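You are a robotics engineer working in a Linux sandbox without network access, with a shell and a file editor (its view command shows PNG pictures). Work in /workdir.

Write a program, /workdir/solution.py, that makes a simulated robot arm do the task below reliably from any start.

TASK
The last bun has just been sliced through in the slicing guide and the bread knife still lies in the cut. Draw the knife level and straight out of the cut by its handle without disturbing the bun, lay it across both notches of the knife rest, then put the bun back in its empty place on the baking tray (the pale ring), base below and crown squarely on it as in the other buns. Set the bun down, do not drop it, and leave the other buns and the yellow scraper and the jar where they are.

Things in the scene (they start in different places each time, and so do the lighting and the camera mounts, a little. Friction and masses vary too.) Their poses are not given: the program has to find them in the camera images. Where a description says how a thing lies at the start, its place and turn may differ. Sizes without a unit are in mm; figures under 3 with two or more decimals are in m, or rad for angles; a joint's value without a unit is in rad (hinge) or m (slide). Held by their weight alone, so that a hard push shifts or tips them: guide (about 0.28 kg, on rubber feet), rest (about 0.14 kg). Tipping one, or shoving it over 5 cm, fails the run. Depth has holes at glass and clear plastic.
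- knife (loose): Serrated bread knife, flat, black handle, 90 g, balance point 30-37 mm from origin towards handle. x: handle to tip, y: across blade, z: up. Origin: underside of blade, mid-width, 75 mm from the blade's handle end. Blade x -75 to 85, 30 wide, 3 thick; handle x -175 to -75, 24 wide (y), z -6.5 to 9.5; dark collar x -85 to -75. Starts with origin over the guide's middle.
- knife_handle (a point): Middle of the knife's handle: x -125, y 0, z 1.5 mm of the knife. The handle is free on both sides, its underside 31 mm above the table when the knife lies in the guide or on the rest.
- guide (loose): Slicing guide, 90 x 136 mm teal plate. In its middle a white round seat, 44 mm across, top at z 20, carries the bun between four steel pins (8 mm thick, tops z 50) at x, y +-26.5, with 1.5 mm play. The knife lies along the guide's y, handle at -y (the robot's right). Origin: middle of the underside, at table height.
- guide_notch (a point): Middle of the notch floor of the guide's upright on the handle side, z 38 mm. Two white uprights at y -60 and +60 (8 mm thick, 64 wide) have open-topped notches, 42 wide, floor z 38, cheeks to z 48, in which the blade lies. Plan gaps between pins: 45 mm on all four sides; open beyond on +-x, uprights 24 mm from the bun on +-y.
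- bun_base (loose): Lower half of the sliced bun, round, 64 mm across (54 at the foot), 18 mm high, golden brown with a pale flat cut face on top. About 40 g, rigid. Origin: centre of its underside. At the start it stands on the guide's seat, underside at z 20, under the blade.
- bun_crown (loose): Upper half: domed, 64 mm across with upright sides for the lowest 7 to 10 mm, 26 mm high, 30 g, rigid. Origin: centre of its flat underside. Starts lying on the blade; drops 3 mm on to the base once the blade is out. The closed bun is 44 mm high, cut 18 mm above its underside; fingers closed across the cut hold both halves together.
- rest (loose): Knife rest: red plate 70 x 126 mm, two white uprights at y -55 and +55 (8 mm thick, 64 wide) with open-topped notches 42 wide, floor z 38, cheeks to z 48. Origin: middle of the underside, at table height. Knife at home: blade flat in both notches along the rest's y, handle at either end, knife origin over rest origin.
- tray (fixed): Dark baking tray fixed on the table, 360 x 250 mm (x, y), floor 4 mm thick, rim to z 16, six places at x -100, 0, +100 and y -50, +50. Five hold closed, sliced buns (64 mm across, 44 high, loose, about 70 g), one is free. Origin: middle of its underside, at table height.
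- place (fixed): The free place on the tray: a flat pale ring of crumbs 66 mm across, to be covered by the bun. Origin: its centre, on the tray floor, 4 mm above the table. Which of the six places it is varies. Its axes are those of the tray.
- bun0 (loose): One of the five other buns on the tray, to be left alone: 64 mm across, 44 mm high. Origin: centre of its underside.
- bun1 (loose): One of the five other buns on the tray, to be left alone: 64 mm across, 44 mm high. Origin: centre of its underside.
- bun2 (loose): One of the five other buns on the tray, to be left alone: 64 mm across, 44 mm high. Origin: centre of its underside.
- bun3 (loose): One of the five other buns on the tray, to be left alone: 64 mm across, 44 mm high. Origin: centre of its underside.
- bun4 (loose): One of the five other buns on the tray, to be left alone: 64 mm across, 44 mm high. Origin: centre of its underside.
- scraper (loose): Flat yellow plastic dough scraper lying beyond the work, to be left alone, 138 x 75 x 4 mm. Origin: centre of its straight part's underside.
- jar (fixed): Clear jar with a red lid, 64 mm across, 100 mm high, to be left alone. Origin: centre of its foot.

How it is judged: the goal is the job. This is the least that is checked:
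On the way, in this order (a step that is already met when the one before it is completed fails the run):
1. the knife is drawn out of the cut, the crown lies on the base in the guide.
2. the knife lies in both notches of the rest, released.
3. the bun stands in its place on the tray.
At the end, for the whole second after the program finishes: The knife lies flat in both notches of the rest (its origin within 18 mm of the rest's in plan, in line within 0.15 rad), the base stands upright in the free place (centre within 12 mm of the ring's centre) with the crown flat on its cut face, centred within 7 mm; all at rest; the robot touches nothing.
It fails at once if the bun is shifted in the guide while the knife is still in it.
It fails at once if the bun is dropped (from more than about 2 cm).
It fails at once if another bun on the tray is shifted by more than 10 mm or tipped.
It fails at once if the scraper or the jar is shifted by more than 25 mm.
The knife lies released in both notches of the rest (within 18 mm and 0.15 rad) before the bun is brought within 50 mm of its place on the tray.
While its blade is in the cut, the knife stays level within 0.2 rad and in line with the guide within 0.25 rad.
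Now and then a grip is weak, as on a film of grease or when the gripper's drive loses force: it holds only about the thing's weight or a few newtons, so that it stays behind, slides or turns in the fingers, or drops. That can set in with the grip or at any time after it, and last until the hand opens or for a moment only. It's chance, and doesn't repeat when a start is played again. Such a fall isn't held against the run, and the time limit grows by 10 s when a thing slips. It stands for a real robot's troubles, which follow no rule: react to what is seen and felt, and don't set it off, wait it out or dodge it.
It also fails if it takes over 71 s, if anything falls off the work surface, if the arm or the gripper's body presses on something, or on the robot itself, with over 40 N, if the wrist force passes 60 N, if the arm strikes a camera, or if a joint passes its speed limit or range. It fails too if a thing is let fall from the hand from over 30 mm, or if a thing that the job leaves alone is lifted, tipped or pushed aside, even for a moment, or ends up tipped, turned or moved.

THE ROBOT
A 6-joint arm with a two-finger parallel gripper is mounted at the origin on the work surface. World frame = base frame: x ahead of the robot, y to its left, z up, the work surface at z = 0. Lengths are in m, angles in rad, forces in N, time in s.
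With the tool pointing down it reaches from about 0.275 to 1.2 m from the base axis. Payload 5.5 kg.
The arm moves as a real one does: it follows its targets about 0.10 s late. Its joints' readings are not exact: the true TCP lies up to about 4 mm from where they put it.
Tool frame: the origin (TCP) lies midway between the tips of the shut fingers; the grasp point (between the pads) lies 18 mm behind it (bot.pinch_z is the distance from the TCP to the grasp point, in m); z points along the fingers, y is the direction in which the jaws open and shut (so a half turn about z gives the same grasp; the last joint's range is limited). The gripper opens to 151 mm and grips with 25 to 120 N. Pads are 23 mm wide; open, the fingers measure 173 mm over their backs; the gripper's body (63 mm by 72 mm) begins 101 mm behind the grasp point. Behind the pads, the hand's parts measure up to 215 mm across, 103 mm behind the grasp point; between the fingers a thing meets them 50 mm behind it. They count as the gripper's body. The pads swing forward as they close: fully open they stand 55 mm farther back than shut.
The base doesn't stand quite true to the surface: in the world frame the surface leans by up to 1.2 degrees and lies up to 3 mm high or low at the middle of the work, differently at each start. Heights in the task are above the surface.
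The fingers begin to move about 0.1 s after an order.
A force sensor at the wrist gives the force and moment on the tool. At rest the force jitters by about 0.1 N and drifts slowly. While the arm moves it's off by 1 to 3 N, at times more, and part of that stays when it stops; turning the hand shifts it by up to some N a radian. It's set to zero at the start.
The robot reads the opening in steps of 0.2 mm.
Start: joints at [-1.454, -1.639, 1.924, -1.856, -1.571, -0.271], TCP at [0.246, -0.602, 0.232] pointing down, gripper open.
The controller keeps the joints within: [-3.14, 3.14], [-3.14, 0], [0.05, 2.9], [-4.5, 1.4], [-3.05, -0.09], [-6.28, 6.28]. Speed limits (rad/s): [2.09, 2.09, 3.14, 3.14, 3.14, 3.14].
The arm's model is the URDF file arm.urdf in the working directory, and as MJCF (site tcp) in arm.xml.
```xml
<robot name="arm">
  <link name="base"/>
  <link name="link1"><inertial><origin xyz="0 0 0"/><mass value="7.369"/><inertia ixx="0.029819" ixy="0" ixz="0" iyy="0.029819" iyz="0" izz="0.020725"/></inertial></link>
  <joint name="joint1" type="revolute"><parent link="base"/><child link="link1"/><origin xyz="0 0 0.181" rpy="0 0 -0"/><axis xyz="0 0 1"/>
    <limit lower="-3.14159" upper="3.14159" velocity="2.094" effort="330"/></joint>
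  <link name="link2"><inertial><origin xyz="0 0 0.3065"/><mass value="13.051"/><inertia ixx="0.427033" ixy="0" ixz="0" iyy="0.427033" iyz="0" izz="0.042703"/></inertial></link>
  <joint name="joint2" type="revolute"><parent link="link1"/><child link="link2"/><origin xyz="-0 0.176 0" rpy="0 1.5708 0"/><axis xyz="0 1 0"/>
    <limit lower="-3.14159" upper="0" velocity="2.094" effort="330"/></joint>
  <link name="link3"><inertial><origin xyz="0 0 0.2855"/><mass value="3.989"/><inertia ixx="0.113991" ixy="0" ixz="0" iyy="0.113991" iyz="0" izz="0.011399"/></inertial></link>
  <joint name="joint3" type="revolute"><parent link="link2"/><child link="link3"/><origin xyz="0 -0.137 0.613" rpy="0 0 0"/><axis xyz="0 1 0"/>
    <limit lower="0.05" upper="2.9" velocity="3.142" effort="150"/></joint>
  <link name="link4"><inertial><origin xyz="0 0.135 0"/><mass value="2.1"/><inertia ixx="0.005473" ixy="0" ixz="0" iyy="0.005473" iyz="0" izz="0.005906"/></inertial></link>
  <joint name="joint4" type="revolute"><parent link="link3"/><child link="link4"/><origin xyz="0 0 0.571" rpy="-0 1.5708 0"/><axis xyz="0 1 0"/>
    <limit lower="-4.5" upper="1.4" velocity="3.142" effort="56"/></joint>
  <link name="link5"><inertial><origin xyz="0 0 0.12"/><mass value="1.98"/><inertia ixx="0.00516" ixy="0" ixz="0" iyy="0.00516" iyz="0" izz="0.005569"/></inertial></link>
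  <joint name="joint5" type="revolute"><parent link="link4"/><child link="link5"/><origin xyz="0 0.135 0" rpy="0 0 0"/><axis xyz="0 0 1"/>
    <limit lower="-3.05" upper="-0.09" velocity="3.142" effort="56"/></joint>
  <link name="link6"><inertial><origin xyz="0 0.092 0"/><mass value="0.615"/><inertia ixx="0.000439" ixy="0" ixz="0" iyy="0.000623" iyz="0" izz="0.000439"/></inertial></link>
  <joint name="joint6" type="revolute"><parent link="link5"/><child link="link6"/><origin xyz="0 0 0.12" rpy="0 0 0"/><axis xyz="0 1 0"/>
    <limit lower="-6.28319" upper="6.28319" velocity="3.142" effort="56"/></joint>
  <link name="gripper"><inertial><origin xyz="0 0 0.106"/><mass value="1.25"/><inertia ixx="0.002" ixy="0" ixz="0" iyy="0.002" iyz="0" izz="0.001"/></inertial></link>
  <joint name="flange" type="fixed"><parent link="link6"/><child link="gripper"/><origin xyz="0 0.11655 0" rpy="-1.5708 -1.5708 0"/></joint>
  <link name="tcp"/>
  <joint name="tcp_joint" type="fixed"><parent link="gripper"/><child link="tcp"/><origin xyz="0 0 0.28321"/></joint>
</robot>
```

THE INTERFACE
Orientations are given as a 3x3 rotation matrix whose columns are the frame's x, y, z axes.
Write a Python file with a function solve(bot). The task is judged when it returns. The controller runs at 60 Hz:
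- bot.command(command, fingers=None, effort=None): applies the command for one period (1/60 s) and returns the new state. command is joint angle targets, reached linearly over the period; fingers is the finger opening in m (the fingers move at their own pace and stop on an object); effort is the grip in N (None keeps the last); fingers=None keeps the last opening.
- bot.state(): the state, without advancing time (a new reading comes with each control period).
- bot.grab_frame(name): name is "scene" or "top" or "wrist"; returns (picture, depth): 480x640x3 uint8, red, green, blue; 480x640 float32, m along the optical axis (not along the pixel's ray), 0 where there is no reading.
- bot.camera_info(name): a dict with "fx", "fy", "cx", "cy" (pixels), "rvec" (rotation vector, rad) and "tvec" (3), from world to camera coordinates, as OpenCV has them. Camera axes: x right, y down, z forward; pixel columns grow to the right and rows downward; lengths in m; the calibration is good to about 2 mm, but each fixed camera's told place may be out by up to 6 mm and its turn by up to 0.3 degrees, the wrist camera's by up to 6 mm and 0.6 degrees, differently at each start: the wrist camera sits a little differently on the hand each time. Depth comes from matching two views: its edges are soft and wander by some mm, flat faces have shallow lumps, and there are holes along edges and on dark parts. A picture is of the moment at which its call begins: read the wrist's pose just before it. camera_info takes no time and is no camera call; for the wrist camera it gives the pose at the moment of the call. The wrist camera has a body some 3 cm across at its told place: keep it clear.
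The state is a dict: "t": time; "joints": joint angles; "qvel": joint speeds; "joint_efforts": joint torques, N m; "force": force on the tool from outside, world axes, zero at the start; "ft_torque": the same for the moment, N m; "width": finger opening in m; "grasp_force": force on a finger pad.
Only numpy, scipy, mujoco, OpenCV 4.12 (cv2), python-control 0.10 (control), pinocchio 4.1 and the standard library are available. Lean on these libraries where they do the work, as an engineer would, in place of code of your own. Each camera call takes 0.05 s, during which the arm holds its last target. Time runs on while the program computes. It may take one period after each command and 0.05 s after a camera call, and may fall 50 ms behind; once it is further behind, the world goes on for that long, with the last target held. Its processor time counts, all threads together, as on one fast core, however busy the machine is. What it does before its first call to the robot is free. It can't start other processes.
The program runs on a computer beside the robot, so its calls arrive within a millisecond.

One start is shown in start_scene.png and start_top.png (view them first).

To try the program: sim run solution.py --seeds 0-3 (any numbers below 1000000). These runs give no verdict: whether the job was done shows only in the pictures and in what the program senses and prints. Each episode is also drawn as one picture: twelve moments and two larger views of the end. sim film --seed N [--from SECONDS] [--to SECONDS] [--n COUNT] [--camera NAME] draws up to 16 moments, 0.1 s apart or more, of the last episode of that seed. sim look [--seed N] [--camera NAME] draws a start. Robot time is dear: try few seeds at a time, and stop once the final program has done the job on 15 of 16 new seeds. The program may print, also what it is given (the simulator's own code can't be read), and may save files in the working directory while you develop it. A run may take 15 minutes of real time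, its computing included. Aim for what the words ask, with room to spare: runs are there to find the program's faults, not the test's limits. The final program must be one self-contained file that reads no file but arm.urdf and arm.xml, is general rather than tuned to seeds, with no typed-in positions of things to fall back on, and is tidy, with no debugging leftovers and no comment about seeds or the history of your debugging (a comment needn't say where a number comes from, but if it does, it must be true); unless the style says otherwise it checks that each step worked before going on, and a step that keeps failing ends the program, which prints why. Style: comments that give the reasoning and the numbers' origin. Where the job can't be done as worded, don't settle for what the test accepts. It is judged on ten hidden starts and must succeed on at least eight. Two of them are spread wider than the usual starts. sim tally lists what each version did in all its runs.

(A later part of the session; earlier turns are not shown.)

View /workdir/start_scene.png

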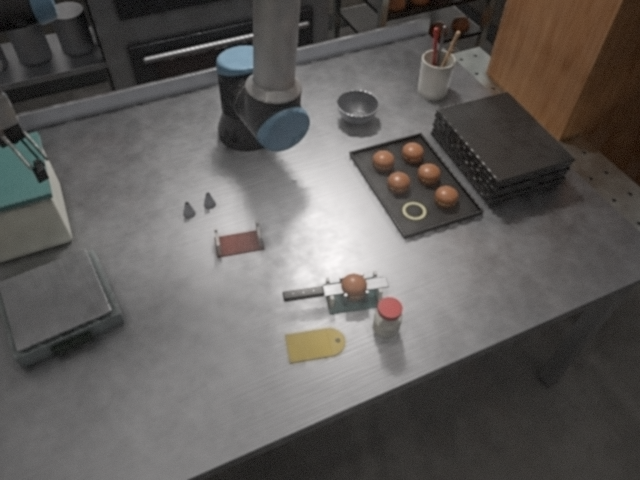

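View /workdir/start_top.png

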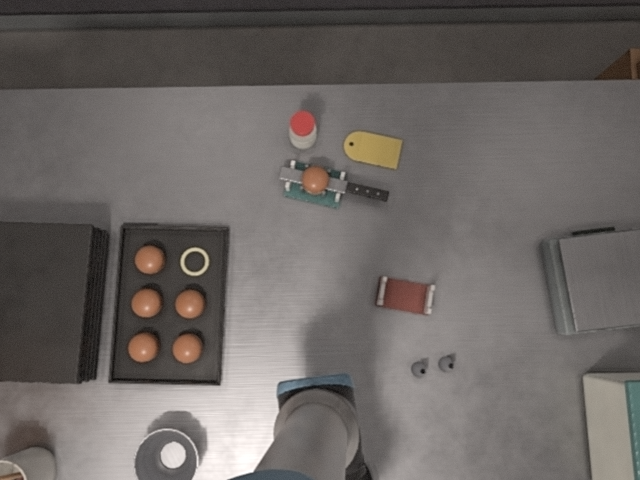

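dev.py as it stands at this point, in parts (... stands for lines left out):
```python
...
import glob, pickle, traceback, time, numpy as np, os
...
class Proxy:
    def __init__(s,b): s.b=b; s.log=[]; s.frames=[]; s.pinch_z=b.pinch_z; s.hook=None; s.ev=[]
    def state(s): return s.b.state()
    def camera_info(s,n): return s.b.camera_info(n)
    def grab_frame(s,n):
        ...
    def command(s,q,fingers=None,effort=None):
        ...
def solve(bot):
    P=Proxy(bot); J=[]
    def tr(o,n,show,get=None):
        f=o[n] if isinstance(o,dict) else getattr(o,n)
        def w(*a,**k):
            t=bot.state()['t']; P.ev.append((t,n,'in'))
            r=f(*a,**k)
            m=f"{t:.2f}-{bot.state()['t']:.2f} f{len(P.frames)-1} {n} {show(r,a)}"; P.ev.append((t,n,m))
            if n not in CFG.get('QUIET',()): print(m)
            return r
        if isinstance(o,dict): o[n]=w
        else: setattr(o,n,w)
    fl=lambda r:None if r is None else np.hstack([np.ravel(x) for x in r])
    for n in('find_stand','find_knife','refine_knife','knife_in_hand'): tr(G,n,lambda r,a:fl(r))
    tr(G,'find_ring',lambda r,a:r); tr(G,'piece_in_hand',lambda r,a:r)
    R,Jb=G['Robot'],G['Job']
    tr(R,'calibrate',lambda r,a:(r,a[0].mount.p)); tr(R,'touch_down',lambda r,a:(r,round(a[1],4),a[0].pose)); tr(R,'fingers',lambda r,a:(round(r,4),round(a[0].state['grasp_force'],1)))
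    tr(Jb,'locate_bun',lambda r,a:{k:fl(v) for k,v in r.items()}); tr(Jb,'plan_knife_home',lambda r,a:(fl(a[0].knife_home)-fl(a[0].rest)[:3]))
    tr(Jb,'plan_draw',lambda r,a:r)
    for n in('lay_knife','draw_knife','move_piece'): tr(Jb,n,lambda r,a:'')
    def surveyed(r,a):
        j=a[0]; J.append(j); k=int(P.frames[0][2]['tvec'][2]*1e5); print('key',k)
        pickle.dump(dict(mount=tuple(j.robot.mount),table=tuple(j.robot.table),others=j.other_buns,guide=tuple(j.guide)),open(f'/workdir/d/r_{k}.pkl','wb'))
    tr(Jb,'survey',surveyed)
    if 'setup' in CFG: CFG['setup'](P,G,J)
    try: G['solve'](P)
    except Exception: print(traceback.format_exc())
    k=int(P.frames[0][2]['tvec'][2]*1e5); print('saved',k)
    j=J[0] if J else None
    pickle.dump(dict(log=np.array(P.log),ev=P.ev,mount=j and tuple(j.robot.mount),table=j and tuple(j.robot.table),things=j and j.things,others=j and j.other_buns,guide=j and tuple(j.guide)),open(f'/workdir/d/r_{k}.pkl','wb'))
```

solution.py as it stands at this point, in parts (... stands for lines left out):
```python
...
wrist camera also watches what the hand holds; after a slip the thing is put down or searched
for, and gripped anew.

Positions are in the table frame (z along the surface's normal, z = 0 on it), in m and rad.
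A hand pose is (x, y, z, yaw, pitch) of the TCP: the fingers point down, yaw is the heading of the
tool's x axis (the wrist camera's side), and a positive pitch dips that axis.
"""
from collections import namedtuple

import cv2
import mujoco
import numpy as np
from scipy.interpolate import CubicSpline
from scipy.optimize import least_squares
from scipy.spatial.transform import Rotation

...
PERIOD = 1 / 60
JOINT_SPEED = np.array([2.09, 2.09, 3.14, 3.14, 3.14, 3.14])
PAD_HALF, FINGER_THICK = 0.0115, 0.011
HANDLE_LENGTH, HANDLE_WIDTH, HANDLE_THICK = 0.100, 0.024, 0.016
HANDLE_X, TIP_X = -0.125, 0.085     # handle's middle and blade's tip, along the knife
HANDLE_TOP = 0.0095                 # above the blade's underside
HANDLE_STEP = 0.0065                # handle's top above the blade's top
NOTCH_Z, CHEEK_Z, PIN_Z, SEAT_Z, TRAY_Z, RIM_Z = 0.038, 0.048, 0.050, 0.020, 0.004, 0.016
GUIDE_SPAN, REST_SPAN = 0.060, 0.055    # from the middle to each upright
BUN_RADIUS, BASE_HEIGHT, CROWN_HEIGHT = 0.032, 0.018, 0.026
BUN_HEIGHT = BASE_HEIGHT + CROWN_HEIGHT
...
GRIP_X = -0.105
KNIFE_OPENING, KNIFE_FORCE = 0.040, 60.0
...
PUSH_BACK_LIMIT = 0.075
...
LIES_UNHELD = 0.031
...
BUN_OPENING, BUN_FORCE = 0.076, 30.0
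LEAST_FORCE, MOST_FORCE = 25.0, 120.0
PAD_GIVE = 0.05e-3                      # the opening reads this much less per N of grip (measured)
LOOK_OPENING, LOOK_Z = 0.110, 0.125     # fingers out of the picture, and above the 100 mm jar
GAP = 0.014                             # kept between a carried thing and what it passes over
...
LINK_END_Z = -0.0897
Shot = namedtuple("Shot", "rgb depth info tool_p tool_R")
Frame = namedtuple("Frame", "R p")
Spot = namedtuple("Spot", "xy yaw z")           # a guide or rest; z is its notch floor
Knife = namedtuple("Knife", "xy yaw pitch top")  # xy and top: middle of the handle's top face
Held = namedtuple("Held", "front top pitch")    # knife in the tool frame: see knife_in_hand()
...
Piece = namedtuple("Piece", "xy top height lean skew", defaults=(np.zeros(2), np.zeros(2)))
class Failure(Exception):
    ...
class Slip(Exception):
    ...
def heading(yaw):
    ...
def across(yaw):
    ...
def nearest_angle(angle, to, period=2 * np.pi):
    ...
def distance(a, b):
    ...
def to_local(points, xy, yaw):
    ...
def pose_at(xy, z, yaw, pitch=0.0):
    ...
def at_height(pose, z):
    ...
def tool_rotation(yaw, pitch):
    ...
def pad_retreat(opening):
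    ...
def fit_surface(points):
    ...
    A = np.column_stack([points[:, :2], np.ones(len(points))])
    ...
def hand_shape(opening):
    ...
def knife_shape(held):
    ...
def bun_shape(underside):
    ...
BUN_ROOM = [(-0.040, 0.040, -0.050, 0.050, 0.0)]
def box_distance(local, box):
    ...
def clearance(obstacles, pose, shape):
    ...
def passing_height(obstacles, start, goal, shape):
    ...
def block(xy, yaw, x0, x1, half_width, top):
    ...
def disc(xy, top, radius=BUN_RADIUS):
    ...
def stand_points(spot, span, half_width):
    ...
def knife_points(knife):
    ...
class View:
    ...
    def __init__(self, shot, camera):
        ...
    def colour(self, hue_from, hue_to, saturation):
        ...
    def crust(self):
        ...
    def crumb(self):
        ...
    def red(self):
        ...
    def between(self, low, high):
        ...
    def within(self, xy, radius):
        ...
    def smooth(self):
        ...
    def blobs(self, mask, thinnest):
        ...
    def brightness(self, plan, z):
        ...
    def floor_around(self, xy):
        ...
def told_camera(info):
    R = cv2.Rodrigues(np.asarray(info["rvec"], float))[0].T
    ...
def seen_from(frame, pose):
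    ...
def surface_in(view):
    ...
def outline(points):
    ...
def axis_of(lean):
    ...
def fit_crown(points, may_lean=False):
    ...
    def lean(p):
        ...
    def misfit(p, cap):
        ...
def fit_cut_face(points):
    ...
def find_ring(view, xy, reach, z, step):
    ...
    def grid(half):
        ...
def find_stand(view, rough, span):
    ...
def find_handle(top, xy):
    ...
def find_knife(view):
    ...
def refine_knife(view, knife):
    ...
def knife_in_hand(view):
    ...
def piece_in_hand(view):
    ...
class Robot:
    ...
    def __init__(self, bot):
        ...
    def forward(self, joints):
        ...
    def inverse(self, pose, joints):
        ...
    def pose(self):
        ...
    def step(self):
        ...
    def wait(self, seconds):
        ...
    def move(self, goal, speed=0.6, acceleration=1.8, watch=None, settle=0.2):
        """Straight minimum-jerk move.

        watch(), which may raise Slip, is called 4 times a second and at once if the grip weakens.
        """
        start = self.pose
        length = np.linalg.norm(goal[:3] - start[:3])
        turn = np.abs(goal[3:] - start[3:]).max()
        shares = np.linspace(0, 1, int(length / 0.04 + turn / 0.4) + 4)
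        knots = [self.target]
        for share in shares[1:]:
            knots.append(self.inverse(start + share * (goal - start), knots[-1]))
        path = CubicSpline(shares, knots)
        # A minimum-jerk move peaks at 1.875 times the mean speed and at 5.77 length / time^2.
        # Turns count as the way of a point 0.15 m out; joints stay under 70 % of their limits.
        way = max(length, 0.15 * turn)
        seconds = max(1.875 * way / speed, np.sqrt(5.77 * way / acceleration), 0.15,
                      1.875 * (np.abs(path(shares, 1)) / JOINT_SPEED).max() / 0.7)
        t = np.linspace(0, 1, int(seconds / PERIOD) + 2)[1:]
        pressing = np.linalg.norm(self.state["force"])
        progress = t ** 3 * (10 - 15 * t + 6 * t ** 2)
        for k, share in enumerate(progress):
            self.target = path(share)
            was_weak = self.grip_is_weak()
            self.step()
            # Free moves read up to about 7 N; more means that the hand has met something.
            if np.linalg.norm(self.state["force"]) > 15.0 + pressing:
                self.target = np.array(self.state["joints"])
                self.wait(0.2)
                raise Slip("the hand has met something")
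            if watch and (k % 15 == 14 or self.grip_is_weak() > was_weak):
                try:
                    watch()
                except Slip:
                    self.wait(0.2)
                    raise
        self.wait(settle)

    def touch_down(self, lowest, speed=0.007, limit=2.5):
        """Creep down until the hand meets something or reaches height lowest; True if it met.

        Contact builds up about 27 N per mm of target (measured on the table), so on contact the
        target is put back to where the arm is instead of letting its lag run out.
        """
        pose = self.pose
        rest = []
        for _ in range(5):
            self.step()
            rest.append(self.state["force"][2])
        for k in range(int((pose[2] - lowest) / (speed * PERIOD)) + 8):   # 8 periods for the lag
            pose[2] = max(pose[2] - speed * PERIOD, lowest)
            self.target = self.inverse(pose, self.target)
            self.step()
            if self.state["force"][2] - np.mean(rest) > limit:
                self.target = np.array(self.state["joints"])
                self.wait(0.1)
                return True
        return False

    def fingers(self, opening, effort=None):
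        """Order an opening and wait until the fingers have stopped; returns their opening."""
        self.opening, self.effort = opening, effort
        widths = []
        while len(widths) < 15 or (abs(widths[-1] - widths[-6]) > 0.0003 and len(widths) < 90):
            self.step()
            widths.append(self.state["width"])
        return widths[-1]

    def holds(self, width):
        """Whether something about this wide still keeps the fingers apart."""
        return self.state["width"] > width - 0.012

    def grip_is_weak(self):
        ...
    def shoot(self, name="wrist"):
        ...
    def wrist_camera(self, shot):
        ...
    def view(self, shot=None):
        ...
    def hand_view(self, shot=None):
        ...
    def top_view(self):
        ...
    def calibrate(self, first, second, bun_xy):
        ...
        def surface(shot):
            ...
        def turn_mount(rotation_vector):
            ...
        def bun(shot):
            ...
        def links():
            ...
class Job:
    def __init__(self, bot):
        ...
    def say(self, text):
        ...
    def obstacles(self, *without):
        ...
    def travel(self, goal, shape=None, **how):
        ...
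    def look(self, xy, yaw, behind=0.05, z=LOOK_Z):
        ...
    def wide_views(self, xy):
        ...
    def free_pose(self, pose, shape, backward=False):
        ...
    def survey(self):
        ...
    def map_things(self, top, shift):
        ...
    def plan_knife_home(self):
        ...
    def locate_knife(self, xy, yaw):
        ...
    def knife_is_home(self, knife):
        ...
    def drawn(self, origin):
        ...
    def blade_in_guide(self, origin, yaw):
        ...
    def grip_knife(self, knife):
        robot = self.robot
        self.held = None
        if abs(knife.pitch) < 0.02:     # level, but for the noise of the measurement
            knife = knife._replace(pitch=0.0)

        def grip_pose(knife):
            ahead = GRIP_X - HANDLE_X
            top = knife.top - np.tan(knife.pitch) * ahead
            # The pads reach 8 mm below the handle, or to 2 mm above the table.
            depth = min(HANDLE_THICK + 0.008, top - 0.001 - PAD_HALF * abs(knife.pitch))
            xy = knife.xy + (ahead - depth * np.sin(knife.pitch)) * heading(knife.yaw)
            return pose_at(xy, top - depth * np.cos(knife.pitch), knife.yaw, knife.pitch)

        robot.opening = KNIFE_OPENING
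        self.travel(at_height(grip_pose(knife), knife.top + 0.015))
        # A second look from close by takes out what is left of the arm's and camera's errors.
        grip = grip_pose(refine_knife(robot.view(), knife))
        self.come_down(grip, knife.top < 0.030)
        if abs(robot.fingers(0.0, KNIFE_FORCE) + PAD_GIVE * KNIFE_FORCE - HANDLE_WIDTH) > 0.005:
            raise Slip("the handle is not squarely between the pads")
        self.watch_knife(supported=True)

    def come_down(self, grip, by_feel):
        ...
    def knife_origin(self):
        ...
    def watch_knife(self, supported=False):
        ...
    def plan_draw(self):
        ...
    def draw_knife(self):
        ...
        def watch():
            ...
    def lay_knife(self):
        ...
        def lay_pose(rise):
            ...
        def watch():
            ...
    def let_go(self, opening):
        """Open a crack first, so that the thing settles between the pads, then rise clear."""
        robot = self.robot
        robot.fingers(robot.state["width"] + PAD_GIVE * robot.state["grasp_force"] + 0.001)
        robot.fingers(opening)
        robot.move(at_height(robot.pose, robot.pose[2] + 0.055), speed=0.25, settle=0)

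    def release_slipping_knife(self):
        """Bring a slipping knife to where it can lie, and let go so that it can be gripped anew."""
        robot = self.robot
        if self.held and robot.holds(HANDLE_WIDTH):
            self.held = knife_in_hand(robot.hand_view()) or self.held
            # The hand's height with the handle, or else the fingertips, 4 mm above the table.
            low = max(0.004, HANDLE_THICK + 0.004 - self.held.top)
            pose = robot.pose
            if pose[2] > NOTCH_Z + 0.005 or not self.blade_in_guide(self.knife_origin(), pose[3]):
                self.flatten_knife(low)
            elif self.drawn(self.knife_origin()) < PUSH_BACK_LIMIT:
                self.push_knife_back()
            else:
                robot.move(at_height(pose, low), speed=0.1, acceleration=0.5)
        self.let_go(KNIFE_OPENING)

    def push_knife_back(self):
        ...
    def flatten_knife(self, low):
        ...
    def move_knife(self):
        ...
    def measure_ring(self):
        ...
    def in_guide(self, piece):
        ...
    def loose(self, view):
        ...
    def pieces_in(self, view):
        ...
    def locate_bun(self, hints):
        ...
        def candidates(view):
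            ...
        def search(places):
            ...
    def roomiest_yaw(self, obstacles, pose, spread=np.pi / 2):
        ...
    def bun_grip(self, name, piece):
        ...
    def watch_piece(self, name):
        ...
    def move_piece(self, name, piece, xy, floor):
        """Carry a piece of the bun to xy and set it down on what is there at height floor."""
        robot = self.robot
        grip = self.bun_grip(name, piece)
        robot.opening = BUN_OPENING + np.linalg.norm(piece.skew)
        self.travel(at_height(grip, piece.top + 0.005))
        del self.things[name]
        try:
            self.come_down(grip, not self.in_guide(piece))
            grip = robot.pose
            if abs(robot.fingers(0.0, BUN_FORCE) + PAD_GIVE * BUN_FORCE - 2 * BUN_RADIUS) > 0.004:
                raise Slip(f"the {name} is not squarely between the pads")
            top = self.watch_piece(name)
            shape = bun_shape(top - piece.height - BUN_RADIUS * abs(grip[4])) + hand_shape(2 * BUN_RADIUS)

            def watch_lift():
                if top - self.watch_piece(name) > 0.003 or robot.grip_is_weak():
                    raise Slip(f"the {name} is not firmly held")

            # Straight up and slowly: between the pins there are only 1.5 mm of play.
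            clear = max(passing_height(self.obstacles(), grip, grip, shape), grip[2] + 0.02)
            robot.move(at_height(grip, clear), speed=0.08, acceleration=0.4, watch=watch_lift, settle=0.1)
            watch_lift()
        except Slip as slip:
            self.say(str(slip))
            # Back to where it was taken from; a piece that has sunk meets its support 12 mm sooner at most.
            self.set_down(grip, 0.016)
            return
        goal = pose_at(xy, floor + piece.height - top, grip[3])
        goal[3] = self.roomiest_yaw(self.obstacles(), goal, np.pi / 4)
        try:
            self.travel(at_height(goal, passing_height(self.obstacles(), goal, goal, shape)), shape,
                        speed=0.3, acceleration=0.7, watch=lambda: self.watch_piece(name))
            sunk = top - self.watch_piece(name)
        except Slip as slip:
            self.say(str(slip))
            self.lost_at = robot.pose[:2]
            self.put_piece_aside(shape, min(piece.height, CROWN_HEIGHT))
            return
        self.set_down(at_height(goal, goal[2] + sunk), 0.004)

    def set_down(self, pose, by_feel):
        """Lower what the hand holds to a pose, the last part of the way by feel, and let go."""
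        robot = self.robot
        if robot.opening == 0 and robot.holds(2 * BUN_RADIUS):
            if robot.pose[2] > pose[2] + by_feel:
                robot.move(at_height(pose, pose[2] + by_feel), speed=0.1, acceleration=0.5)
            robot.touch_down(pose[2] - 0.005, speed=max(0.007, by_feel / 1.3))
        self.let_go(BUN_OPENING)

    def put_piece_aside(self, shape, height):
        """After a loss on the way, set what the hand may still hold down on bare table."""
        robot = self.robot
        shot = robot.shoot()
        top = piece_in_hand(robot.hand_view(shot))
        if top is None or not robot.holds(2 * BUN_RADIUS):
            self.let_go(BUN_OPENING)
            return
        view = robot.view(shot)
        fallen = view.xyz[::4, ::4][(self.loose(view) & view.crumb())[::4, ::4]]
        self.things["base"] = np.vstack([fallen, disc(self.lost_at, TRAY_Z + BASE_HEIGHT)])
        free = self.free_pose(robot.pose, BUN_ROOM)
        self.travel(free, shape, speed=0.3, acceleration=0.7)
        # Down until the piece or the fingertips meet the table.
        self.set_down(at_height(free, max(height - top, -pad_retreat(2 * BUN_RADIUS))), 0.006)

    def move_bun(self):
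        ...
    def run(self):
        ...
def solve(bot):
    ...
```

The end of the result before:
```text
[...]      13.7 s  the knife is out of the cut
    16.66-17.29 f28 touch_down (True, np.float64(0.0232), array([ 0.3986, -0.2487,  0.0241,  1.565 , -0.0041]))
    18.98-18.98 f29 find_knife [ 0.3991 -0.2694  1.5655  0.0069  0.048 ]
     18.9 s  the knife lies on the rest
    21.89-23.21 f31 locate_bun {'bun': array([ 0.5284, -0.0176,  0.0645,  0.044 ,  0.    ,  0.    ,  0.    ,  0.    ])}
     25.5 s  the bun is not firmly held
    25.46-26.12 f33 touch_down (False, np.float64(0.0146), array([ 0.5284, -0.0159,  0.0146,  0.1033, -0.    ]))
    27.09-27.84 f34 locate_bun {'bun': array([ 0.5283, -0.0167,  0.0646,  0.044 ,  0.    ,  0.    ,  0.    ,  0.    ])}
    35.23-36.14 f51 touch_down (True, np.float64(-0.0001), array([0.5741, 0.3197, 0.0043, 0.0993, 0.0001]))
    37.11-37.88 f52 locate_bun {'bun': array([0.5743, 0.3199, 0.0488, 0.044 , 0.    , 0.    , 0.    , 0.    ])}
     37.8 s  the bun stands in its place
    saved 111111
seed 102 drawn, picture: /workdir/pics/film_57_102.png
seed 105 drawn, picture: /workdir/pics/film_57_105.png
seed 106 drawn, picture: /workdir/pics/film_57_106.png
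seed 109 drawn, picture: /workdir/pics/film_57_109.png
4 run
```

```bash
cd /workdir; python - <<'E'
exec(open('ed.py').read())
cut('''        pressing = np.linalg.norm''','''        self.wait(settle)''','''        pressing, size = np.linalg.norm(self.state["force"]), self.gripped_size()
        try:
            for k, share in enumerate(t ** 3 * (10 - 15 * t + 6 * t ** 2)):
                was_weak = self.grip_is_weak()
                self.target = path(share)
                self.step()
                # Free moves read up to about 9 N; more means that the hand has met something.
                if np.linalg.norm(self.state["force"]) > 15.0 + pressing:
                    self.target = np.array(self.state["joints"])
                    raise Slip("the hand has met something")
                if self.opening == 0 and self.gripped_size() < size - 0.004:
                    raise Slip("the fingers are closing: the thing has left the pads")
                if watch and (k % 15 == 14 or (self.grip_is_weak() and not was_weak)):
                    watch()
        except Slip:
            self.wait(0.25)
            raise
''')
rep('''        """Order an opening and wait until the fingers have stopped; returns their opening."""''','''        """Order an opening and wait until the fingers have stopped."""''')
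rep('''        return widths[-1]

''','''
    def gripped_size(self):
        return self.state["width"] + PAD_GIVE * self.state["grasp_force"]

''')
rep('''        return self.state["width"] > width - 0.012''','''        return self.opening == 0 and self.gripped_size() > width - 0.010''')
rep('''        if abs(robot.fingers(0.0, KNIFE_FORCE) + PAD_GIVE * KNIFE_FORCE - HANDLE_WIDTH) > 0.005:''','''        robot.fingers(0.0, KNIFE_FORCE)
        if abs(robot.gripped_size() - HANDLE_WIDTH) > 0.004:''')
rep('''            if abs(robot.fingers(0.0, BUN_FORCE) + PAD_GIVE * BUN_FORCE - 2 * BUN_RADIUS) > 0.004:''','''            robot.fingers(0.0, BUN_FORCE)
            if abs(robot.gripped_size() - 2 * BUN_RADIUS) > 0.004:''')
rep('''robot.fingers(robot.state["width"] + PAD_GIVE * robot.state["grasp_force"] + 0.001)''','''robot.fingers(robot.gripped_size() + 0.001)''')
rep('''            if pose[2] > NOTCH_Z + 0.005 or not self.blade_in_guide(self.knife_origin(), pose[3]):
                self.flatten_knife(low)
            elif self.drawn(self.knife_origin()) < PUSH_BACK_LIMIT:
                self.push_knife_back()
            else:
                robot.move(at_height(pose, low), speed=0.1, acceleration=0.5)
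''','''            with suppress(Slip):    # if it falls out on the way, it is searched for all the same
                if pose[2] > NOTCH_Z + 0.005 or not self.blade_in_guide(self.knife_origin(), pose[3]):
                    self.flatten_knife(low)
                elif self.drawn(self.knife_origin()) < PUSH_BACK_LIMIT:
                    self.push_knife_back()
                else:
                    robot.move(at_height(pose, low), speed=0.1, acceleration=0.5)
''')
rep("from collections import namedtuple\n","from collections import namedtuple\nfrom contextlib import suppress\n")
cut("    def set_down(","    def put_piece_aside(",'''    def set_down(self, pose):
        """Lower what the hand holds to a pose and let go.

        The last 16 mm go by feel: a base that has sunk or fallen is met up to 12 mm early.
        """
        robot = self.robot
        with suppress(Slip):
            if robot.holds(2 * BUN_RADIUS) and robot.pose[2] > pose[2] + 0.016:
                robot.move(at_height(pose, pose[2] + 0.016), speed=0.12, acceleration=0.6, settle=0.15)
        if robot.holds(2 * BUN_RADIUS) and not robot.touch_down(pose[2] + 0.003, speed=0.015):
            robot.touch_down(pose[2] - 0.005)
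        self.let_go(BUN_OPENING)

''')
rep('''            # Back to where it was taken from; a piece that has sunk meets its support 12 mm sooner at most.
            self.set_down(grip, 0.016)''','''            self.set_down(grip)     # back where it was taken from''')
rep("self.set_down(at_height(goal, goal[2] + sunk), 0.004)","self.set_down(at_height(goal, goal[2] + sunk))")
rep("-pad_retreat(2 * BUN_RADIUS))), 0.006)","-pad_retreat(2 * BUN_RADIUS))))")
rep('''        self.travel(free, shape, speed=0.3, acceleration=0.7)
''','''        with suppress(Slip):
            self.travel(free, shape, speed=0.3, acceleration=0.7)
''')
rep('''        for k in range(int((pose[2] - lowest) / (speed * PERIOD)) + 8):   # 8 periods for the lag
            pose[2] = max(pose[2] - speed * PERIOD, lowest)''','''        if pose[2] < lowest:
            return False
        for _ in range(int((pose[2] - lowest) / (speed * PERIOD)) + 8):   # 8 periods for the lag
            pose[2] = max(pose[2] - speed * PERIOD, lowest)''')
save()
s=open('dev.py').read().replace("(round(r,4),round(","(round(a[0].state['width'],4),round("); open('dev.py','w').write(s)
E
cat >> cfg.py <<'E'
    if any(m[0]=='high' for m in modes):
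        o2=G['Job'].watch_piece
        G['Job'].watch_piece=lambda s,n: o2(s,'crown' if n=='bun' and np.linalg.norm(s.robot.pose[:2]-s.guide.xy)<.03 else n)
        o3=G['Job'].move_piece
        def mp(s,n,p,xy,fl): return o3(s,n,p,xy+np.array([.007,.006])*(n=='crown'),fl)
        G['Job'].move_piece=mp
E
for s in 104 107; do sim look --seed $s --camera top; done; sed -n '/^class Job/,$p' solution.py
```

```text
picture: /workdir/pics/look_8.png
picture: /workdir/pics/look_9.png
class Job:
    def __init__(self, bot):
        self.robot = Robot(bot)
        self.things = {}        # obstacle points by name
        self.guide = self.rest = self.knife_home = self.ring = self.ring_z = None
        self.other_buns = []
        self.rest_in_doubt = False      # whether the knife has been carried since the rest was measured
        self.held = None        # the knife in the hand, as last seen
        self.seen = {}          # the view in which each piece of the bun was last found
        self.lost_at = None     # where the hand was when a piece fell

    def say(self, text):
        print(f"{self.robot.state['t']:5.1f} s  {text}")

    def obstacles(self, *without):
        return np.vstack([points for name, points in self.things.items() if name not in without])

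    def travel(self, goal, shape=None, **how):
        """Move to a pose, rising first and staying as high as the things on the way demand."""
        robot = self.robot
        start = robot.pose
        height = passing_height(self.obstacles(), start, goal, shape or hand_shape(robot.opening))
        if height > start[2] + 0.001:
            robot.move(at_height(start, max(height, min(goal[2], LOOK_Z))), **how, settle=0)
        if height > goal[2] + 0.001:
            robot.move(at_height(goal, height), **how, settle=0)
        robot.move(goal, **how)

    def look(self, xy, yaw, behind=0.05, z=LOOK_Z):
        """Wrist view of xy; with the TCP a little behind it the fingers hide none of it."""
        place = xy - behind * heading(yaw)
        place *= max(1.0, 0.33 / np.linalg.norm(place))     # the arm reaches in only to 0.275 m
        self.robot.opening = LOOK_OPENING
        self.travel(pose_at(place, z, yaw))
        return self.robot.view()

    def wide_views(self, xy):
        """Two crossed views from high up, each about 0.7 by 0.3 m, to search around xy."""
        for yaw in sorted((0.0, np.pi / 2), key=lambda yaw: abs(yaw - self.robot.pose[3])):
            yield self.look(xy, yaw, 0.0, 0.28)

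    def free_pose(self, pose, shape, backward=False):
        """The nearest place to pose where the shape can come down on bare table.

        With backward, only places behind the pose count, and going sideways counts fivefold.
        """
        obstacles = self.obstacles()
        obstacles = obstacles[distance(obstacles, pose) < 0.55]
        ticks = np.arange(-0.26, 0.261, 0.02)
        steps = np.dstack(np.meshgrid(ticks[ticks < 0.001] if backward else ticks, ticks)).reshape(-1, 2)
        for along, side in steps[np.argsort(np.linalg.norm(steps * [1, 5 if backward else 1], axis=1))]:
            xy = pose[:2] + along * heading(pose[3]) + side * across(pose[3])
            # Within easy reach, and short of the table's far edge (0.95 m in the top view).
            if 0.34 < np.linalg.norm(xy) < 0.80 and clearance(obstacles, pose_at(xy, -0.1, pose[3]), shape) > 0.010:
                return pose_at(xy, pose[2], pose[3])
        raise Failure("there is no free place on the table to put the slipping thing down")

    # ------------------------------------------------------------ survey

    def survey(self):
        robot = self.robot
        top, robot.table = robot.top_view()
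        x, y = top.xyz[..., 0], top.xyz[..., 1]
        work = (x > 0.15) & (x < 1.0) & (np.abs(y) < 0.6)

        domes = [outline(points) for points in top.blobs(work & top.crust() & top.between(0.015, 0.09), 0.015)]
        buns = [xy for xy, length, width, _ in domes if 0.045 < width and length < 0.085]
        teal = top.xyz[work & top.colour(62, 108, 28) & (top.z < 0.04)]
        teal_near = [np.sum(distance(teal, xy) < 0.07) for xy in buns]
        if len(buns) < 2 or max(teal_near) < 30:
            raise Failure("the bun in the guide is not to be seen")
        bun_xy = buns.pop(int(np.argmax(teal_near)))
        # The handle is at the robot's right of the bun.
        axis = bun_xy - find_handle(top, bun_xy + [0.0, HANDLE_X])
        yaw = np.arctan2(axis[1], axis[0])
        plates = [outline(points) for points in top.blobs(work & top.red(), 0.02)]
        plates = [plate for plate in plates if 0.080 < plate[1] < 0.140 and 0.050 < plate[2] < 0.090]
        if not plates:
            raise Failure("the knife rest is not to be seen")
        rest_xy, rest_yaw = plates[0][0], nearest_angle(plates[0][3], np.pi / 2, np.pi)
        ring_xy = find_ring(top, np.mean(buns, axis=0), 0.18, TRAY_Z, 0.002)

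        robot.opening = LOOK_OPENING
        robot.move(pose_at(bun_xy, LOOK_Z, yaw - np.pi))
        first = robot.shoot()
        robot.move(pose_at(bun_xy, LOOK_Z, yaw))
        true_xy = robot.calibrate(first, robot.shoot(), bun_xy)

        shift = true_xy - bun_xy    # the top camera's error
        self.guide = find_stand(robot.view(first), Spot(true_xy, yaw, NOTCH_Z), GUIDE_SPAN)
        self.rest = Spot(rest_xy + shift, rest_yaw, NOTCH_Z)
        self.ring = ring_xy + shift
        self.other_buns = [xy + shift for xy in buns]
        self.map_things(top, shift)

    def map_things(self, top, shift):
        """Obstacles: the known things by their sizes, and whatever else the top camera shows."""
        # That camera's depth is lumpy by some mm, so flat things are told by colour: the scraper is
        # yellow and the tray is dark. They count as high as the tray's rim.
        dark = top.value < 0.55 * np.median(top.value[top.between(-0.005, 0.005)])
        marked = (top.z > 0.010) | ((dark | top.colour(16, 35, 70)) & (top.z > -0.02))
        marked = cv2.morphologyEx(marked.astype(np.uint8), cv2.MORPH_OPEN, np.ones((2, 2), np.uint8))
        points = top.xyz[::2, ::2][marked[::2, ::2] > 0] + [*shift, 0.0]
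        points[:, 2] = np.maximum(points[:, 2], RIM_Z)
        # The robot's own shoulder fills the first 0.29 m around its base.
        points = points[(np.linalg.norm(points[:, :2], axis=1) > 0.29) & (points[:, 2] < 0.2)]
        for spot, box in ((self.guide, (-0.190, 0.100, -0.030, 0.030)),
                          (self.guide, (-0.075, 0.075, -0.050, 0.050)),
                          (self.rest, (-0.075, 0.075, -0.045, 0.045))):
            points = points[box_distance(to_local(points, spot.xy, spot.yaw), box) > 0]
        for xy in self.other_buns:
            points[distance(points, xy) < BUN_RADIUS + 0.012, 2] = RIM_Z
        guide = self.guide
        self.things = {
            "clutter": points,
            "other buns": np.vstack([disc(xy, TRAY_Z + BUN_HEIGHT) for xy in self.other_buns]),
            "guide": np.vstack([stand_points(guide, GUIDE_SPAN, 0.045),
                                block(guide.xy, guide.yaw, -0.0305, 0.0305, 0.0305, PIN_Z)]),
            "rest": stand_points(self.rest, REST_SPAN, 0.035),
            "crown": disc(guide.xy, SEAT_Z + BUN_HEIGHT + 0.003)}

    # ------------------------------------------------------------ knife

    def plan_knife_home(self):
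        """Measure the rest and choose the knife's origin and heading on it.

        The handle may point either way and overhangs by 120 mm, where a bun or the guide may be.
        The knife lies centred unless that leaves under 10 mm; then it uses part of its play: up to
        3.5 of the 6 mm in each notch, and up to 10 of the 16 mm between handle and upright.
        """
        view = self.look(self.rest.xy, nearest_angle(self.rest.yaw, self.robot.pose[3], np.pi))
        plate = view.blobs(view.red() & view.within(self.rest.xy, 0.13), 0.004)
        if not plate:
            raise Failure("the wrist camera does not see the knife rest")
        xy, _, _, yaw = outline(np.vstack(plate))
        rough = Spot(xy, nearest_angle(yaw, self.rest.yaw, np.pi), NOTCH_Z)
        rest = self.rest = find_stand(view, rough, REST_SPAN)
        self.rest_in_doubt = False
        self.things["rest"] = stand_points(rest, REST_SPAN, 0.035)
        obstacles = self.obstacles("rest")
        obstacles = obstacles[(distance(obstacles, rest.xy) < 0.23) & (obstacles[:, 2] > RIM_Z)]
        held = Held(0.030, 0.024, 0.0)
        shape = knife_shape(held) + hand_shape(HANDLE_WIDTH + 0.010)
        options = []
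        for half_turns in (0, 1):
            for forward in (0.0, 0.005, 0.010):
                for near in (0.0, -0.0035, 0.0035):
                    for far in (0.0, -0.0035, 0.0035):
                        yaw = rest.yaw - half_turns * np.pi + (far - near) / (2 * REST_SPAN)
                        xy = rest.xy + forward * heading(yaw) + (near + far) / 2 * across(yaw)
                        hand = pose_at(xy + GRIP_X * heading(yaw), NOTCH_Z + HANDLE_TOP - held.top, yaw)
                        room = clearance(obstacles, hand, shape)
                        cost = 0.002 * half_turns + 0.2 * forward + 0.3 * (abs(near) + abs(far))
                        options.append((min(room, 0.010) - cost, room, xy, yaw))
        _, room, *self.knife_home = max(options, key=lambda option: option[0])
        if room < 0.001:
            raise Failure("the knife cannot lie on the rest without touching something else")

    def locate_knife(self, xy, yaw):
        """The knife, looked for with its handle near xy, then further afield."""
        knife = find_knife(self.look(xy, yaw, 0.03))
        if knife is None:
            rough = next(filter(None, map(find_knife, self.wide_views(xy))), None)
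            if rough:
                knife = find_knife(self.look(rough.xy, nearest_angle(rough.yaw, np.pi / 4), 0.03))
        if knife is None:
            raise Failure("the knife is not to be seen")
        # Headings from -135 to 225 degrees keep the last joint well within its range.
        return knife._replace(yaw=nearest_angle(knife.yaw, np.pi / 4))

    def knife_is_home(self, knife):
        along, side = to_local(knife.xy - HANDLE_X * heading(knife.yaw), self.rest.xy, self.rest.yaw)
        skew = nearest_angle(knife.yaw - self.rest.yaw, 0.0, np.pi)
        return (abs(along) < 0.015 and abs(side) < 0.007 and abs(skew) < 0.11 and abs(knife.pitch) < 0.03
                and abs(knife.top - HANDLE_TOP - self.rest.z) < 0.003)

    def drawn(self, origin):
        """How far a knife with this origin has been drawn from the middle of the guide."""
        return -to_local(origin, self.guide.xy, self.guide.yaw)[0]

    def blade_in_guide(self, origin, yaw):
        """Whether a knife with this origin and heading still has its blade in the guide's notch."""
        return (abs(nearest_angle(yaw - self.guide.yaw, 0.0)) < 0.25
                and -0.02 < self.drawn(origin) < TIP_X + GUIDE_SPAN
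                and abs(to_local(origin, self.guide.xy, self.guide.yaw)[1]) < 0.015)

    def grip_knife(self, knife):
        robot = self.robot
        self.held = None
        if abs(knife.pitch) < 0.02:     # level, but for the noise of the measurement
            knife = knife._replace(pitch=0.0)

        def grip_pose(knife):
            ahead = GRIP_X - HANDLE_X
            top = knife.top - np.tan(knife.pitch) * ahead
            # The pads reach 8 mm below the handle, or to 2 mm above the table.
            depth = min(HANDLE_THICK + 0.008, top - 0.001 - PAD_HALF * abs(knife.pitch))
            xy = knife.xy + (ahead - depth * np.sin(knife.pitch)) * heading(knife.yaw)
            return pose_at(xy, top - depth * np.cos(knife.pitch), knife.yaw, knife.pitch)

        robot.opening = KNIFE_OPENING
        self.travel(at_height(grip_pose(knife), knife.top + 0.015))
        # A second look from close by takes out what is left of the arm's and camera's errors.
        grip = grip_pose(refine_knife(robot.view(), knife))
        self.come_down(grip, knife.top < 0.030)
        robot.fingers(0.0, KNIFE_FORCE)
        if abs(robot.gripped_size() - HANDLE_WIDTH) > 0.004:
            raise Slip("the handle is not squarely between the pads")
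        self.watch_knife(supported=True)

    def come_down(self, grip, by_feel):
        """Lower the open hand to a grip; by feel at the end if the fingertips may meet the floor."""
        robot = self.robot
        robot.move(at_height(grip, grip[2] + 0.005 * by_feel), speed=0.15, acceleration=0.8)
        if by_feel and robot.touch_down(grip[2]):
            robot.move(at_height(robot.pose, robot.pose[2] + 0.001))

    def knife_origin(self):
        """Plan position of the held knife's origin, 75 mm beyond the handle's front."""
        pose = self.robot.pose
        return pose[:2] + (self.held.front + 0.075) * heading(pose[3])

    def watch_knife(self, supported=False):
        """Measure the knife in the hand and raise Slip if it is not properly held.

        With a notch under the blade, a weak grip and some turn in the fingers can be borne.
        """
        held = knife_in_hand(self.robot.hand_view())
        if held is None or not self.robot.holds(HANDLE_WIDTH):
            raise Slip("the knife has left the pads")
        self.held = held
        if abs(held.pitch) > (0.5 if supported else 0.06):
            raise Slip("the knife has turned in the fingers")
        if self.robot.grip_is_weak() and not supported:
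            raise Slip("the grip on the knife is weak")

    def plan_draw(self):
        """The hand's pose at the start of the draw, and how far the knife is to be drawn.

        At 161 mm the tip is 8 mm past the guide's plate. If something stands in the handle's way,
        126 mm will do: the tip is then 7 mm out of the bun and can be lifted from the open notch.
        The knife may also first be swung about the bun by 0.06 rad, 3.6 of its 6 mm in the notches.
        """
        pose, drawn = self.robot.pose, self.drawn(self.knife_origin())
        # Raised 1 mm, the blade does not press on the base even if the way dips a little.
        # A handle that has sunk to the table in a slip is lifted back to level.
        z = 0.001 + (pose[2] if abs(pose[4]) < 0.01 else self.guide.z + HANDLE_TOP - self.held.top)
        behind = self.held.front + 0.075
        pivot = pose[:2] + (behind + drawn) * heading(pose[3])
        obstacles = self.obstacles("guide", "crown")
        obstacles = obstacles[(distance(obstacles, pose) < 0.32) & (obstacles[:, 2] > RIM_Z)]
        shape = knife_shape(self.held) + hand_shape(HANDLE_WIDTH)
        options = []
        for yaw in [pose[3], *(self.guide.yaw + np.array([-0.06, -0.03, 0.03, 0.06]))]:
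            start, room = pose_at(pivot - (behind + drawn) * heading(yaw), z, yaw), 0.010
            for length in np.arange(0.001, 0.162, 0.005):
                if length > drawn:
                    hand = pose_at(pivot - (behind + length) * heading(yaw), z, yaw)
                    room = min(room, clearance(obstacles, hand, shape))
                if length > 0.125:
                    options.append((room + 0.05 * length - 0.06 * abs(yaw - pose[3]), room, start, length))
        _, room, start, length = max(options, key=lambda option: option[0])
        if room < 0.001:
            raise Failure("there is no room to draw the knife straight out of the cut")
< truncated lines 267-360 >
...08, acceleration=0.4)
            self.held = knife_in_hand(robot.hand_view()) or self.held

    def flatten_knife(self, low):
        """Lay a drooping knife on bare table, bringing the hand down to height low."""
        robot, held, pose = self.robot, self.held, self.robot.pose
        yaw, reach = pose[3], held.front + 0.160
        droop = np.clip(pose[4] + held.pitch, 0.0, 1.3)
        slide = reach * (1 - np.cos(droop)) * heading(yaw)
        shape = knife_shape(held) + hand_shape(KNIFE_OPENING)
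        flat = self.free_pose(pose_at(pose[:2] - slide, pose[2], yaw), shape, backward=True)
        # Backward first: a trailing tip rides over things, whereas sideways it would shove them.
        along, side = to_local(flat[:2] + slide, pose[:2], yaw)
        for leg in (along * heading(yaw), side * across(yaw)):
            if np.linalg.norm(leg) > 0.002:
                self.travel(pose_at(robot.pose[:2] + leg, robot.pose[2], yaw), shape[:1] + shape[2:], speed=0.25)
        # The hand swings down about the tip, and a light grip lets the knife turn in the fingers.
        robot.effort = LEAST_FORCE
        tip = flat[:2] + reach * heading(yaw)
        for angle in np.linspace(droop, 0.0, int(droop / 0.3) + 2):
            z = min(robot.pose[2], low + reach * np.sin(angle))
            robot.move(pose_at(tip - reach * np.cos(angle) * heading(yaw), z, yaw),
                       speed=0.15, acceleration=0.8, settle=0)
        robot.wait(0.1)

    def move_knife(self):
        xy, yaw = self.guide.xy + HANDLE_X * heading(self.guide.yaw), self.guide.yaw
        for attempts_left in range(5, -1, -1):
            knife = self.locate_knife(xy, yaw)
            if self.rest_in_doubt and not self.knife_is_home(knife):
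                self.plan_knife_home()      # a drooping blade may have shoved the rest
            if self.knife_is_home(knife):
                self.things["knife"] = knife_points(knife)
                self.say("the knife lies on the rest")
                return
            if not attempts_left:
                raise Failure("the knife could not be laid on the rest")
            try:
                self.grip_knife(knife)
                if self.blade_in_guide(self.knife_origin(), knife.yaw):
                    self.draw_knife()
                    self.say("the knife is out of the cut")
                self.lay_knife()
            except Slip as slip:
                self.say(str(slip))
                self.release_slipping_knife()
            yaw = self.robot.pose[3]
            xy = self.robot.pose[:2] + (HANDLE_X - GRIP_X) * heading(yaw)

    # ------------------------------------------------------------ bun

    def measure_ring(self):
        view = self.look(self.ring, 0.0)
        self.ring_z = float(np.median(view.z[view.within(self.ring, 0.020)]))
        self.ring = find_ring(view, self.ring, 0.02, self.ring_z, 0.0005)

    def in_guide(self, piece):
        return distance(piece.xy, self.guide.xy) < 0.008 and piece.top < SEAT_Z + BUN_HEIGHT + 0.006

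    def loose(self, view):
        """Mask of what is high enough to be a piece of bun, without the five other buns."""
        mask = view.between(0.011, 0.11)
        for xy in self.other_buns:
            mask &= ~view.within(xy, BUN_RADIUS + 0.004)
        return mask

    def pieces_in(self, view):
        """The upright halves of the bun in a wrist view, as (name, piece)."""
        loose = self.loose(view)
        for points in view.blobs(loose & view.crust(), 0.020):
            if outline(points)[2] < 0.045:
                continue
            level, leaning = fit_crown(points), fit_crown(points, may_lean=True)
            if level is None or leaning is None:
                continue
            height = level.top - (SEAT_Z if self.in_guide(level) else view.floor_around(level.xy))
            # A dome's lean and place are hard to tell apart (a level one has read 0.13), so a small
            # lean counts only if the height is neither that of a crown nor of a closed bun.
            odd = min(abs(height - CROWN_HEIGHT), abs(height - BUN_HEIGHT)) > 0.003
            if np.linalg.norm(leaning.lean) > (0.13 if odd else 0.28):
                yield "crown", leaning
            else:
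                yield "crown", level._replace(height=BUN_HEIGHT if height > BUN_HEIGHT - 0.004 else CROWN_HEIGHT)
        for points in view.blobs(loose & view.crumb(), 0.004):
            base = fit_cut_face(points)
            if base:
                yield "base", base

    def locate_bun(self, hints):
        """The bun by name: closed as "bun", or as "base" and "crown".

        It is looked for at the hinted places first, then further afield.
        """
        found, looked = {}, []

        def candidates(view):
            shapes = map(outline, view.blobs(self.loose(view) & (view.crust() | view.crumb()), 0.02))
            return [xy for xy, length, width, _ in shapes if width > 0.030 and length < 0.14]

        def search(places):
            for xy in places:
                if any(distance(xy, known) < 0.03 for known in looked + [p.xy for p in found.values()]):
                    continue
                looked.append(xy)
                view = self.look(xy, np.clip(self.robot.pose[3], -0.8, 0.8))
                # Farther from the middle the fingers or the picture's edge may hide part of a piece.
                for name, piece in self.pieces_in(view):
                    if distance(piece.xy, xy) < 0.045:
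                        found[name], self.seen[name] = piece, view
                closed = any(piece.height == BUN_HEIGHT for piece in found.values())
                if closed or len(found) == 2 or search(candidates(view)):
                    return True
            return False

        if not (search(hints) or any(search(candidates(view)) for view in self.wide_views(hints[0]))):
            raise Failure("a half of the bun is lost or lies upside down; this program cannot turn it over")
        crown, base = found["crown"], found.get("base")
        skew = crown.xy - base.xy if base else np.zeros(2)
        # Closing the fingers squares a crown that lies flat on the base up to 16 mm off centre.
        if crown.height == BUN_HEIGHT and np.linalg.norm(skew) < 0.016:
            found = {"bun": crown._replace(xy=crown.xy - skew / 2, skew=skew)}
            self.seen["bun"] = self.seen["crown"]
        else:
            found["crown"] = crown._replace(height=CROWN_HEIGHT)
        for name in ("base", "crown", "bun"):
            self.things.pop(name, None)
        self.things.update({name: disc(piece.xy, piece.top) for name, piece in found.items()})
        return found

    def roomiest_yaw(self, obstacles, pose, spread=np.pi / 2):
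        """Heading within spread of the pose's that leaves the open fingers most room, up to 15 mm."""
        obstacles = obstacles[(distance(obstacles, pose) < 0.12) & (distance(obstacles, pose) > BUN_RADIUS + 0.004)]
        shape = hand_shape(BUN_OPENING)
        return max(pose[3] + np.linspace(-spread, spread, 19),
                   key=lambda yaw: min(clearance(obstacles, pose_at(pose, pose[2], yaw), shape), 0.015)
                   - 0.002 * abs(yaw - pose[3]))

    def bun_grip(self, name, piece):
        """Hand pose for gripping a piece of the bun."""
        view = self.seen[name]
        # The pads reach 12 mm below the cut of a closed bun; a crown is upright only for its
        # lowest 7 mm, so there they go down to 2 mm above its underside.
        depth = piece.height - (0.002 if name == "crown" else 0.006) + pad_retreat(2 * BUN_RADIUS)
        tcp = np.append(piece.xy, piece.top) - depth * axis_of(piece.lean)
        if piece.lean.any():
            # The fingers close along the level diameter, and the hand leans as the piece does.
            yaw = nearest_angle(np.arctan2(piece.lean[1], piece.lean[0]), 0.0, np.pi)
            return np.array([*tcp, yaw, np.arcsin(piece.lean @ heading(yaw))])
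        if self.in_guide(piece):
            # The draw leaves the crown 2 mm off along the guide, so closing that way squares it.
            self.guide = find_stand(view, self.guide, GUIDE_SPAN)
            return pose_at(self.guide.xy, tcp[2], self.guide.yaw - np.pi / 2)
        near = view.xyz[::3, ::3][view.between(TRAY_Z + 0.004, 0.11)[::3, ::3]]
        if piece.skew.any():
            yaw = nearest_angle(np.arctan2(piece.skew[1], piece.skew[0]) + np.pi / 2, 0.0, np.pi)
            return np.array([*tcp, self.roomiest_yaw(near, np.append(tcp, yaw), 0.5), 0.0])
        return np.array([*tcp, self.roomiest_yaw(near, np.append(tcp, 0.0)), 0.0])

    def watch_piece(self, name):
        """Height of the held piece's top above the TCP."""
        robot = self.robot
        shot = robot.shoot()
        top = piece_in_hand(robot.hand_view(shot))
        if top is None or not robot.holds(2 * BUN_RADIUS):
            raise Slip(f"the {name} has left the pads")
        if name == "bun":
            # The crown hides the base in the hand, so a lost base shows by its bared cut face.
            view = robot.view(shot)
            # The ring has that colour too, and beside the held bun's edge its depth is smeared upward.
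            raised = self.loose(view) & (view.smooth() | ~view.within(self.ring, 0.06))
            faces = view.blobs(view.crumb() & raised, 0.005)
            if any(len(face) > 150 and face[:, 2].mean() < robot.pose[2] for face in faces):
                raise Slip("the base has parted from the crown")
        return top

    def move_piece(self, name, piece, xy, floor):
        """Carry a piece of the bun to xy and set it down on what is there at height floor."""
        robot = self.robot
        grip = self.bun_grip(name, piece)
        robot.opening = BUN_OPENING + np.linalg.norm(piece.skew)
        self.travel(at_height(grip, piece.top + 0.005))
        del self.things[name]
        try:
            self.come_down(grip, not self.in_guide(piece))
            grip = robot.pose
            robot.fingers(0.0, BUN_FORCE)
            if abs(robot.gripped_size() - 2 * BUN_RADIUS) > 0.004:
                raise Slip(f"the {name} is not squarely between the pads")
            top = self.watch_piece(name)
            shape = bun_shape(top - piece.height - BUN_RADIUS * abs(grip[4])) + hand_shape(2 * BUN_RADIUS)

            def watch_lift():
                if top - self.watch_piece(name) > 0.003 or robot.grip_is_weak():
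                    raise Slip(f"the {name} is not firmly held")

            # Straight up and slowly: between the pins there are only 1.5 mm of play.
            clear = max(passing_height(self.obstacles(), grip, grip, shape), grip[2] + 0.02)
            robot.move(at_height(grip, clear), speed=0.08, acceleration=0.4, watch=watch_lift, settle=0.1)
            watch_lift()
        except Slip as slip:
            self.say(str(slip))
            self.set_down(grip)     # back where it was taken from
            return
        goal = pose_at(xy, floor + piece.height - top, grip[3])
        goal[3] = self.roomiest_yaw(self.obstacles(), goal, np.pi / 4)
        try:
            self.travel(at_height(goal, passing_height(self.obstacles(), goal, goal, shape)), shape,
                        speed=0.3, acceleration=0.7, watch=lambda: self.watch_piece(name))
            sunk = top - self.watch_piece(name)
        except Slip as slip:
            self.say(str(slip))
            self.lost_at = robot.pose[:2]
            self.put_piece_aside(shape, min(piece.height, CROWN_HEIGHT))
            return
        self.set_down(at_height(goal, goal[2] + sunk))

    def set_down(self, pose):
        """Lower what the hand holds to a pose and let go.

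        The last 16 mm go by feel: a base that has sunk or fallen is met up to 12 mm early.
        """
        robot = self.robot
        with suppress(Slip):
            if robot.holds(2 * BUN_RADIUS) and robot.pose[2] > pose[2] + 0.016:
                robot.move(at_height(pose, pose[2] + 0.016), speed=0.12, acceleration=0.6, settle=0.15)
        if robot.holds(2 * BUN_RADIUS) and not robot.touch_down(pose[2] + 0.003, speed=0.015):
            robot.touch_down(pose[2] - 0.005)
        self.let_go(BUN_OPENING)

    def put_piece_aside(self, shape, height):
        """After a loss on the way, set what the hand may still hold down on bare table."""
        robot = self.robot
        shot = robot.shoot()
        top = piece_in_hand(robot.hand_view(shot))
        if top is None or not robot.holds(2 * BUN_RADIUS):
            self.let_go(BUN_OPENING)
            return
        view = robot.view(shot)
        fallen = view.xyz[::4, ::4][(self.loose(view) & view.crumb())[::4, ::4]]
        self.things["base"] = np.vstack([fallen, disc(self.lost_at, TRAY_Z + BASE_HEIGHT)])
        free = self.free_pose(robot.pose, BUN_ROOM)
        with suppress(Slip):
            self.travel(free, shape, speed=0.3, acceleration=0.7)
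        # Down until the piece or the fingertips meet the table.
        self.set_down(at_height(free, max(height - top, -pad_retreat(2 * BUN_RADIUS))))

    def move_bun(self):
        """Look at how the bun lies and make the one move that this calls for, until it is home."""
        hints = [self.guide.xy]
        for attempts_left in range(6, -1, -1):
            found = self.locate_bun(hints)
            bun, base, crown = (found.get(name) for name in ("bun", "base", "crown"))
            if bun and distance(bun.xy, self.ring) < 0.006 and np.linalg.norm(bun.skew) < 0.004:
                self.say("the bun stands in its place")
                return
            if not attempts_left:
                raise Failure("the bun could not be put in its place")
            if bun:
                name, xy, floor = "bun", self.ring, self.ring_z
            elif distance(base.xy, self.ring) < 0.006 and not base.lean.any():
                name, xy, floor = "crown", base.xy, base.top
            elif (distance(crown.xy, self.ring) < 2 * BUN_RADIUS + 0.008
                  or (distance(crown.xy, base.xy) < 2 * BUN_RADIUS - 0.004 and crown.top > base.top + 0.010)):
                # The crown is in the base's way or lies on it.
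                aside = self.free_pose(pose_at(crown.xy, 0.0, 0.0), BUN_ROOM)
                name, xy, floor = "crown", aside[:2], 0.0
            else:
                name, xy, floor = "base", self.ring, self.ring_z
            self.lost_at = None
            self.move_piece(name, found[name], xy, floor)
            hints = [self.robot.pose[:2]] + ([] if self.lost_at is None else [self.lost_at])
            hints += [piece.xy for other, piece in found.items() if other != name] + [found[name].xy]

    def run(self):
        self.survey()
        self.plan_knife_home()
        self.move_knife()
        self.measure_ring()
        self.move_bun()


def solve(bot):
    job = Job(bot)
    try:
        job.run()
    except (Failure, Slip) as failure:
        job.say(f"stopped: {failure}")
```

```bash
cd /workdir; python - <<'E'
exec(open('ed.py').read())
cut('''        if top is None or not robot.holds(2 * BUN_RADIUS):
            self.let_go(BUN_OPENING)
            return
        view = robot.view(shot)''',"    def move_bun(",'''        if top is not None and robot.holds(2 * BUN_RADIUS):
            view = robot.view(shot)
            fallen = view.xyz[::4, ::4][(self.loose(view) & view.crumb())[::4, ::4]]
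            self.things["base"] = np.vstack([fallen, disc(self.lost_at, TRAY_Z + BASE_HEIGHT)])
            free = self.free_pose(robot.pose, BUN_ROOM)
            with suppress(Slip):    # if this falls too, there is only the hand to open
                self.travel(free, shape, speed=0.3, acceleration=0.7)
                # Down until the piece or the fingertips meet the table.
                self.set_down(at_height(free, max(height - top, -pad_retreat(2 * BUN_RADIUS))))
                return
        self.let_go(BUN_OPENING)

''')
save()
import cv2,pickle,numpy as np
f=pickle.load(open('d/top_114872.pkl','rb'))[0]
for n in (8,9): print(n,np.abs(cv2.imread(f'pics/look_{n}.png')[...,::-1].astype(int)-f[3]).mean())
E
cat > modes.json <<'E'
{"114657":[["lay_knife",2.75,9,0.02385],["high",0,0,0]], "114229":[["lay_knife",3.0,0.25,0.028],["set_down",0.3,0.15,0.067]], "110606":[["draw_knife",2.3,9,0.0241]]}
E
sed -i "s/for n in('lay_knife','draw_knife','move_piece')/for n in('lay_knife','draw_knife','move_piece','set_down')/" dev.py; sed -i "s/^QUIET=(/QUIET=('set_down',/" cfg.py
```

```text
8 32.32628363715278
9 0.0
```

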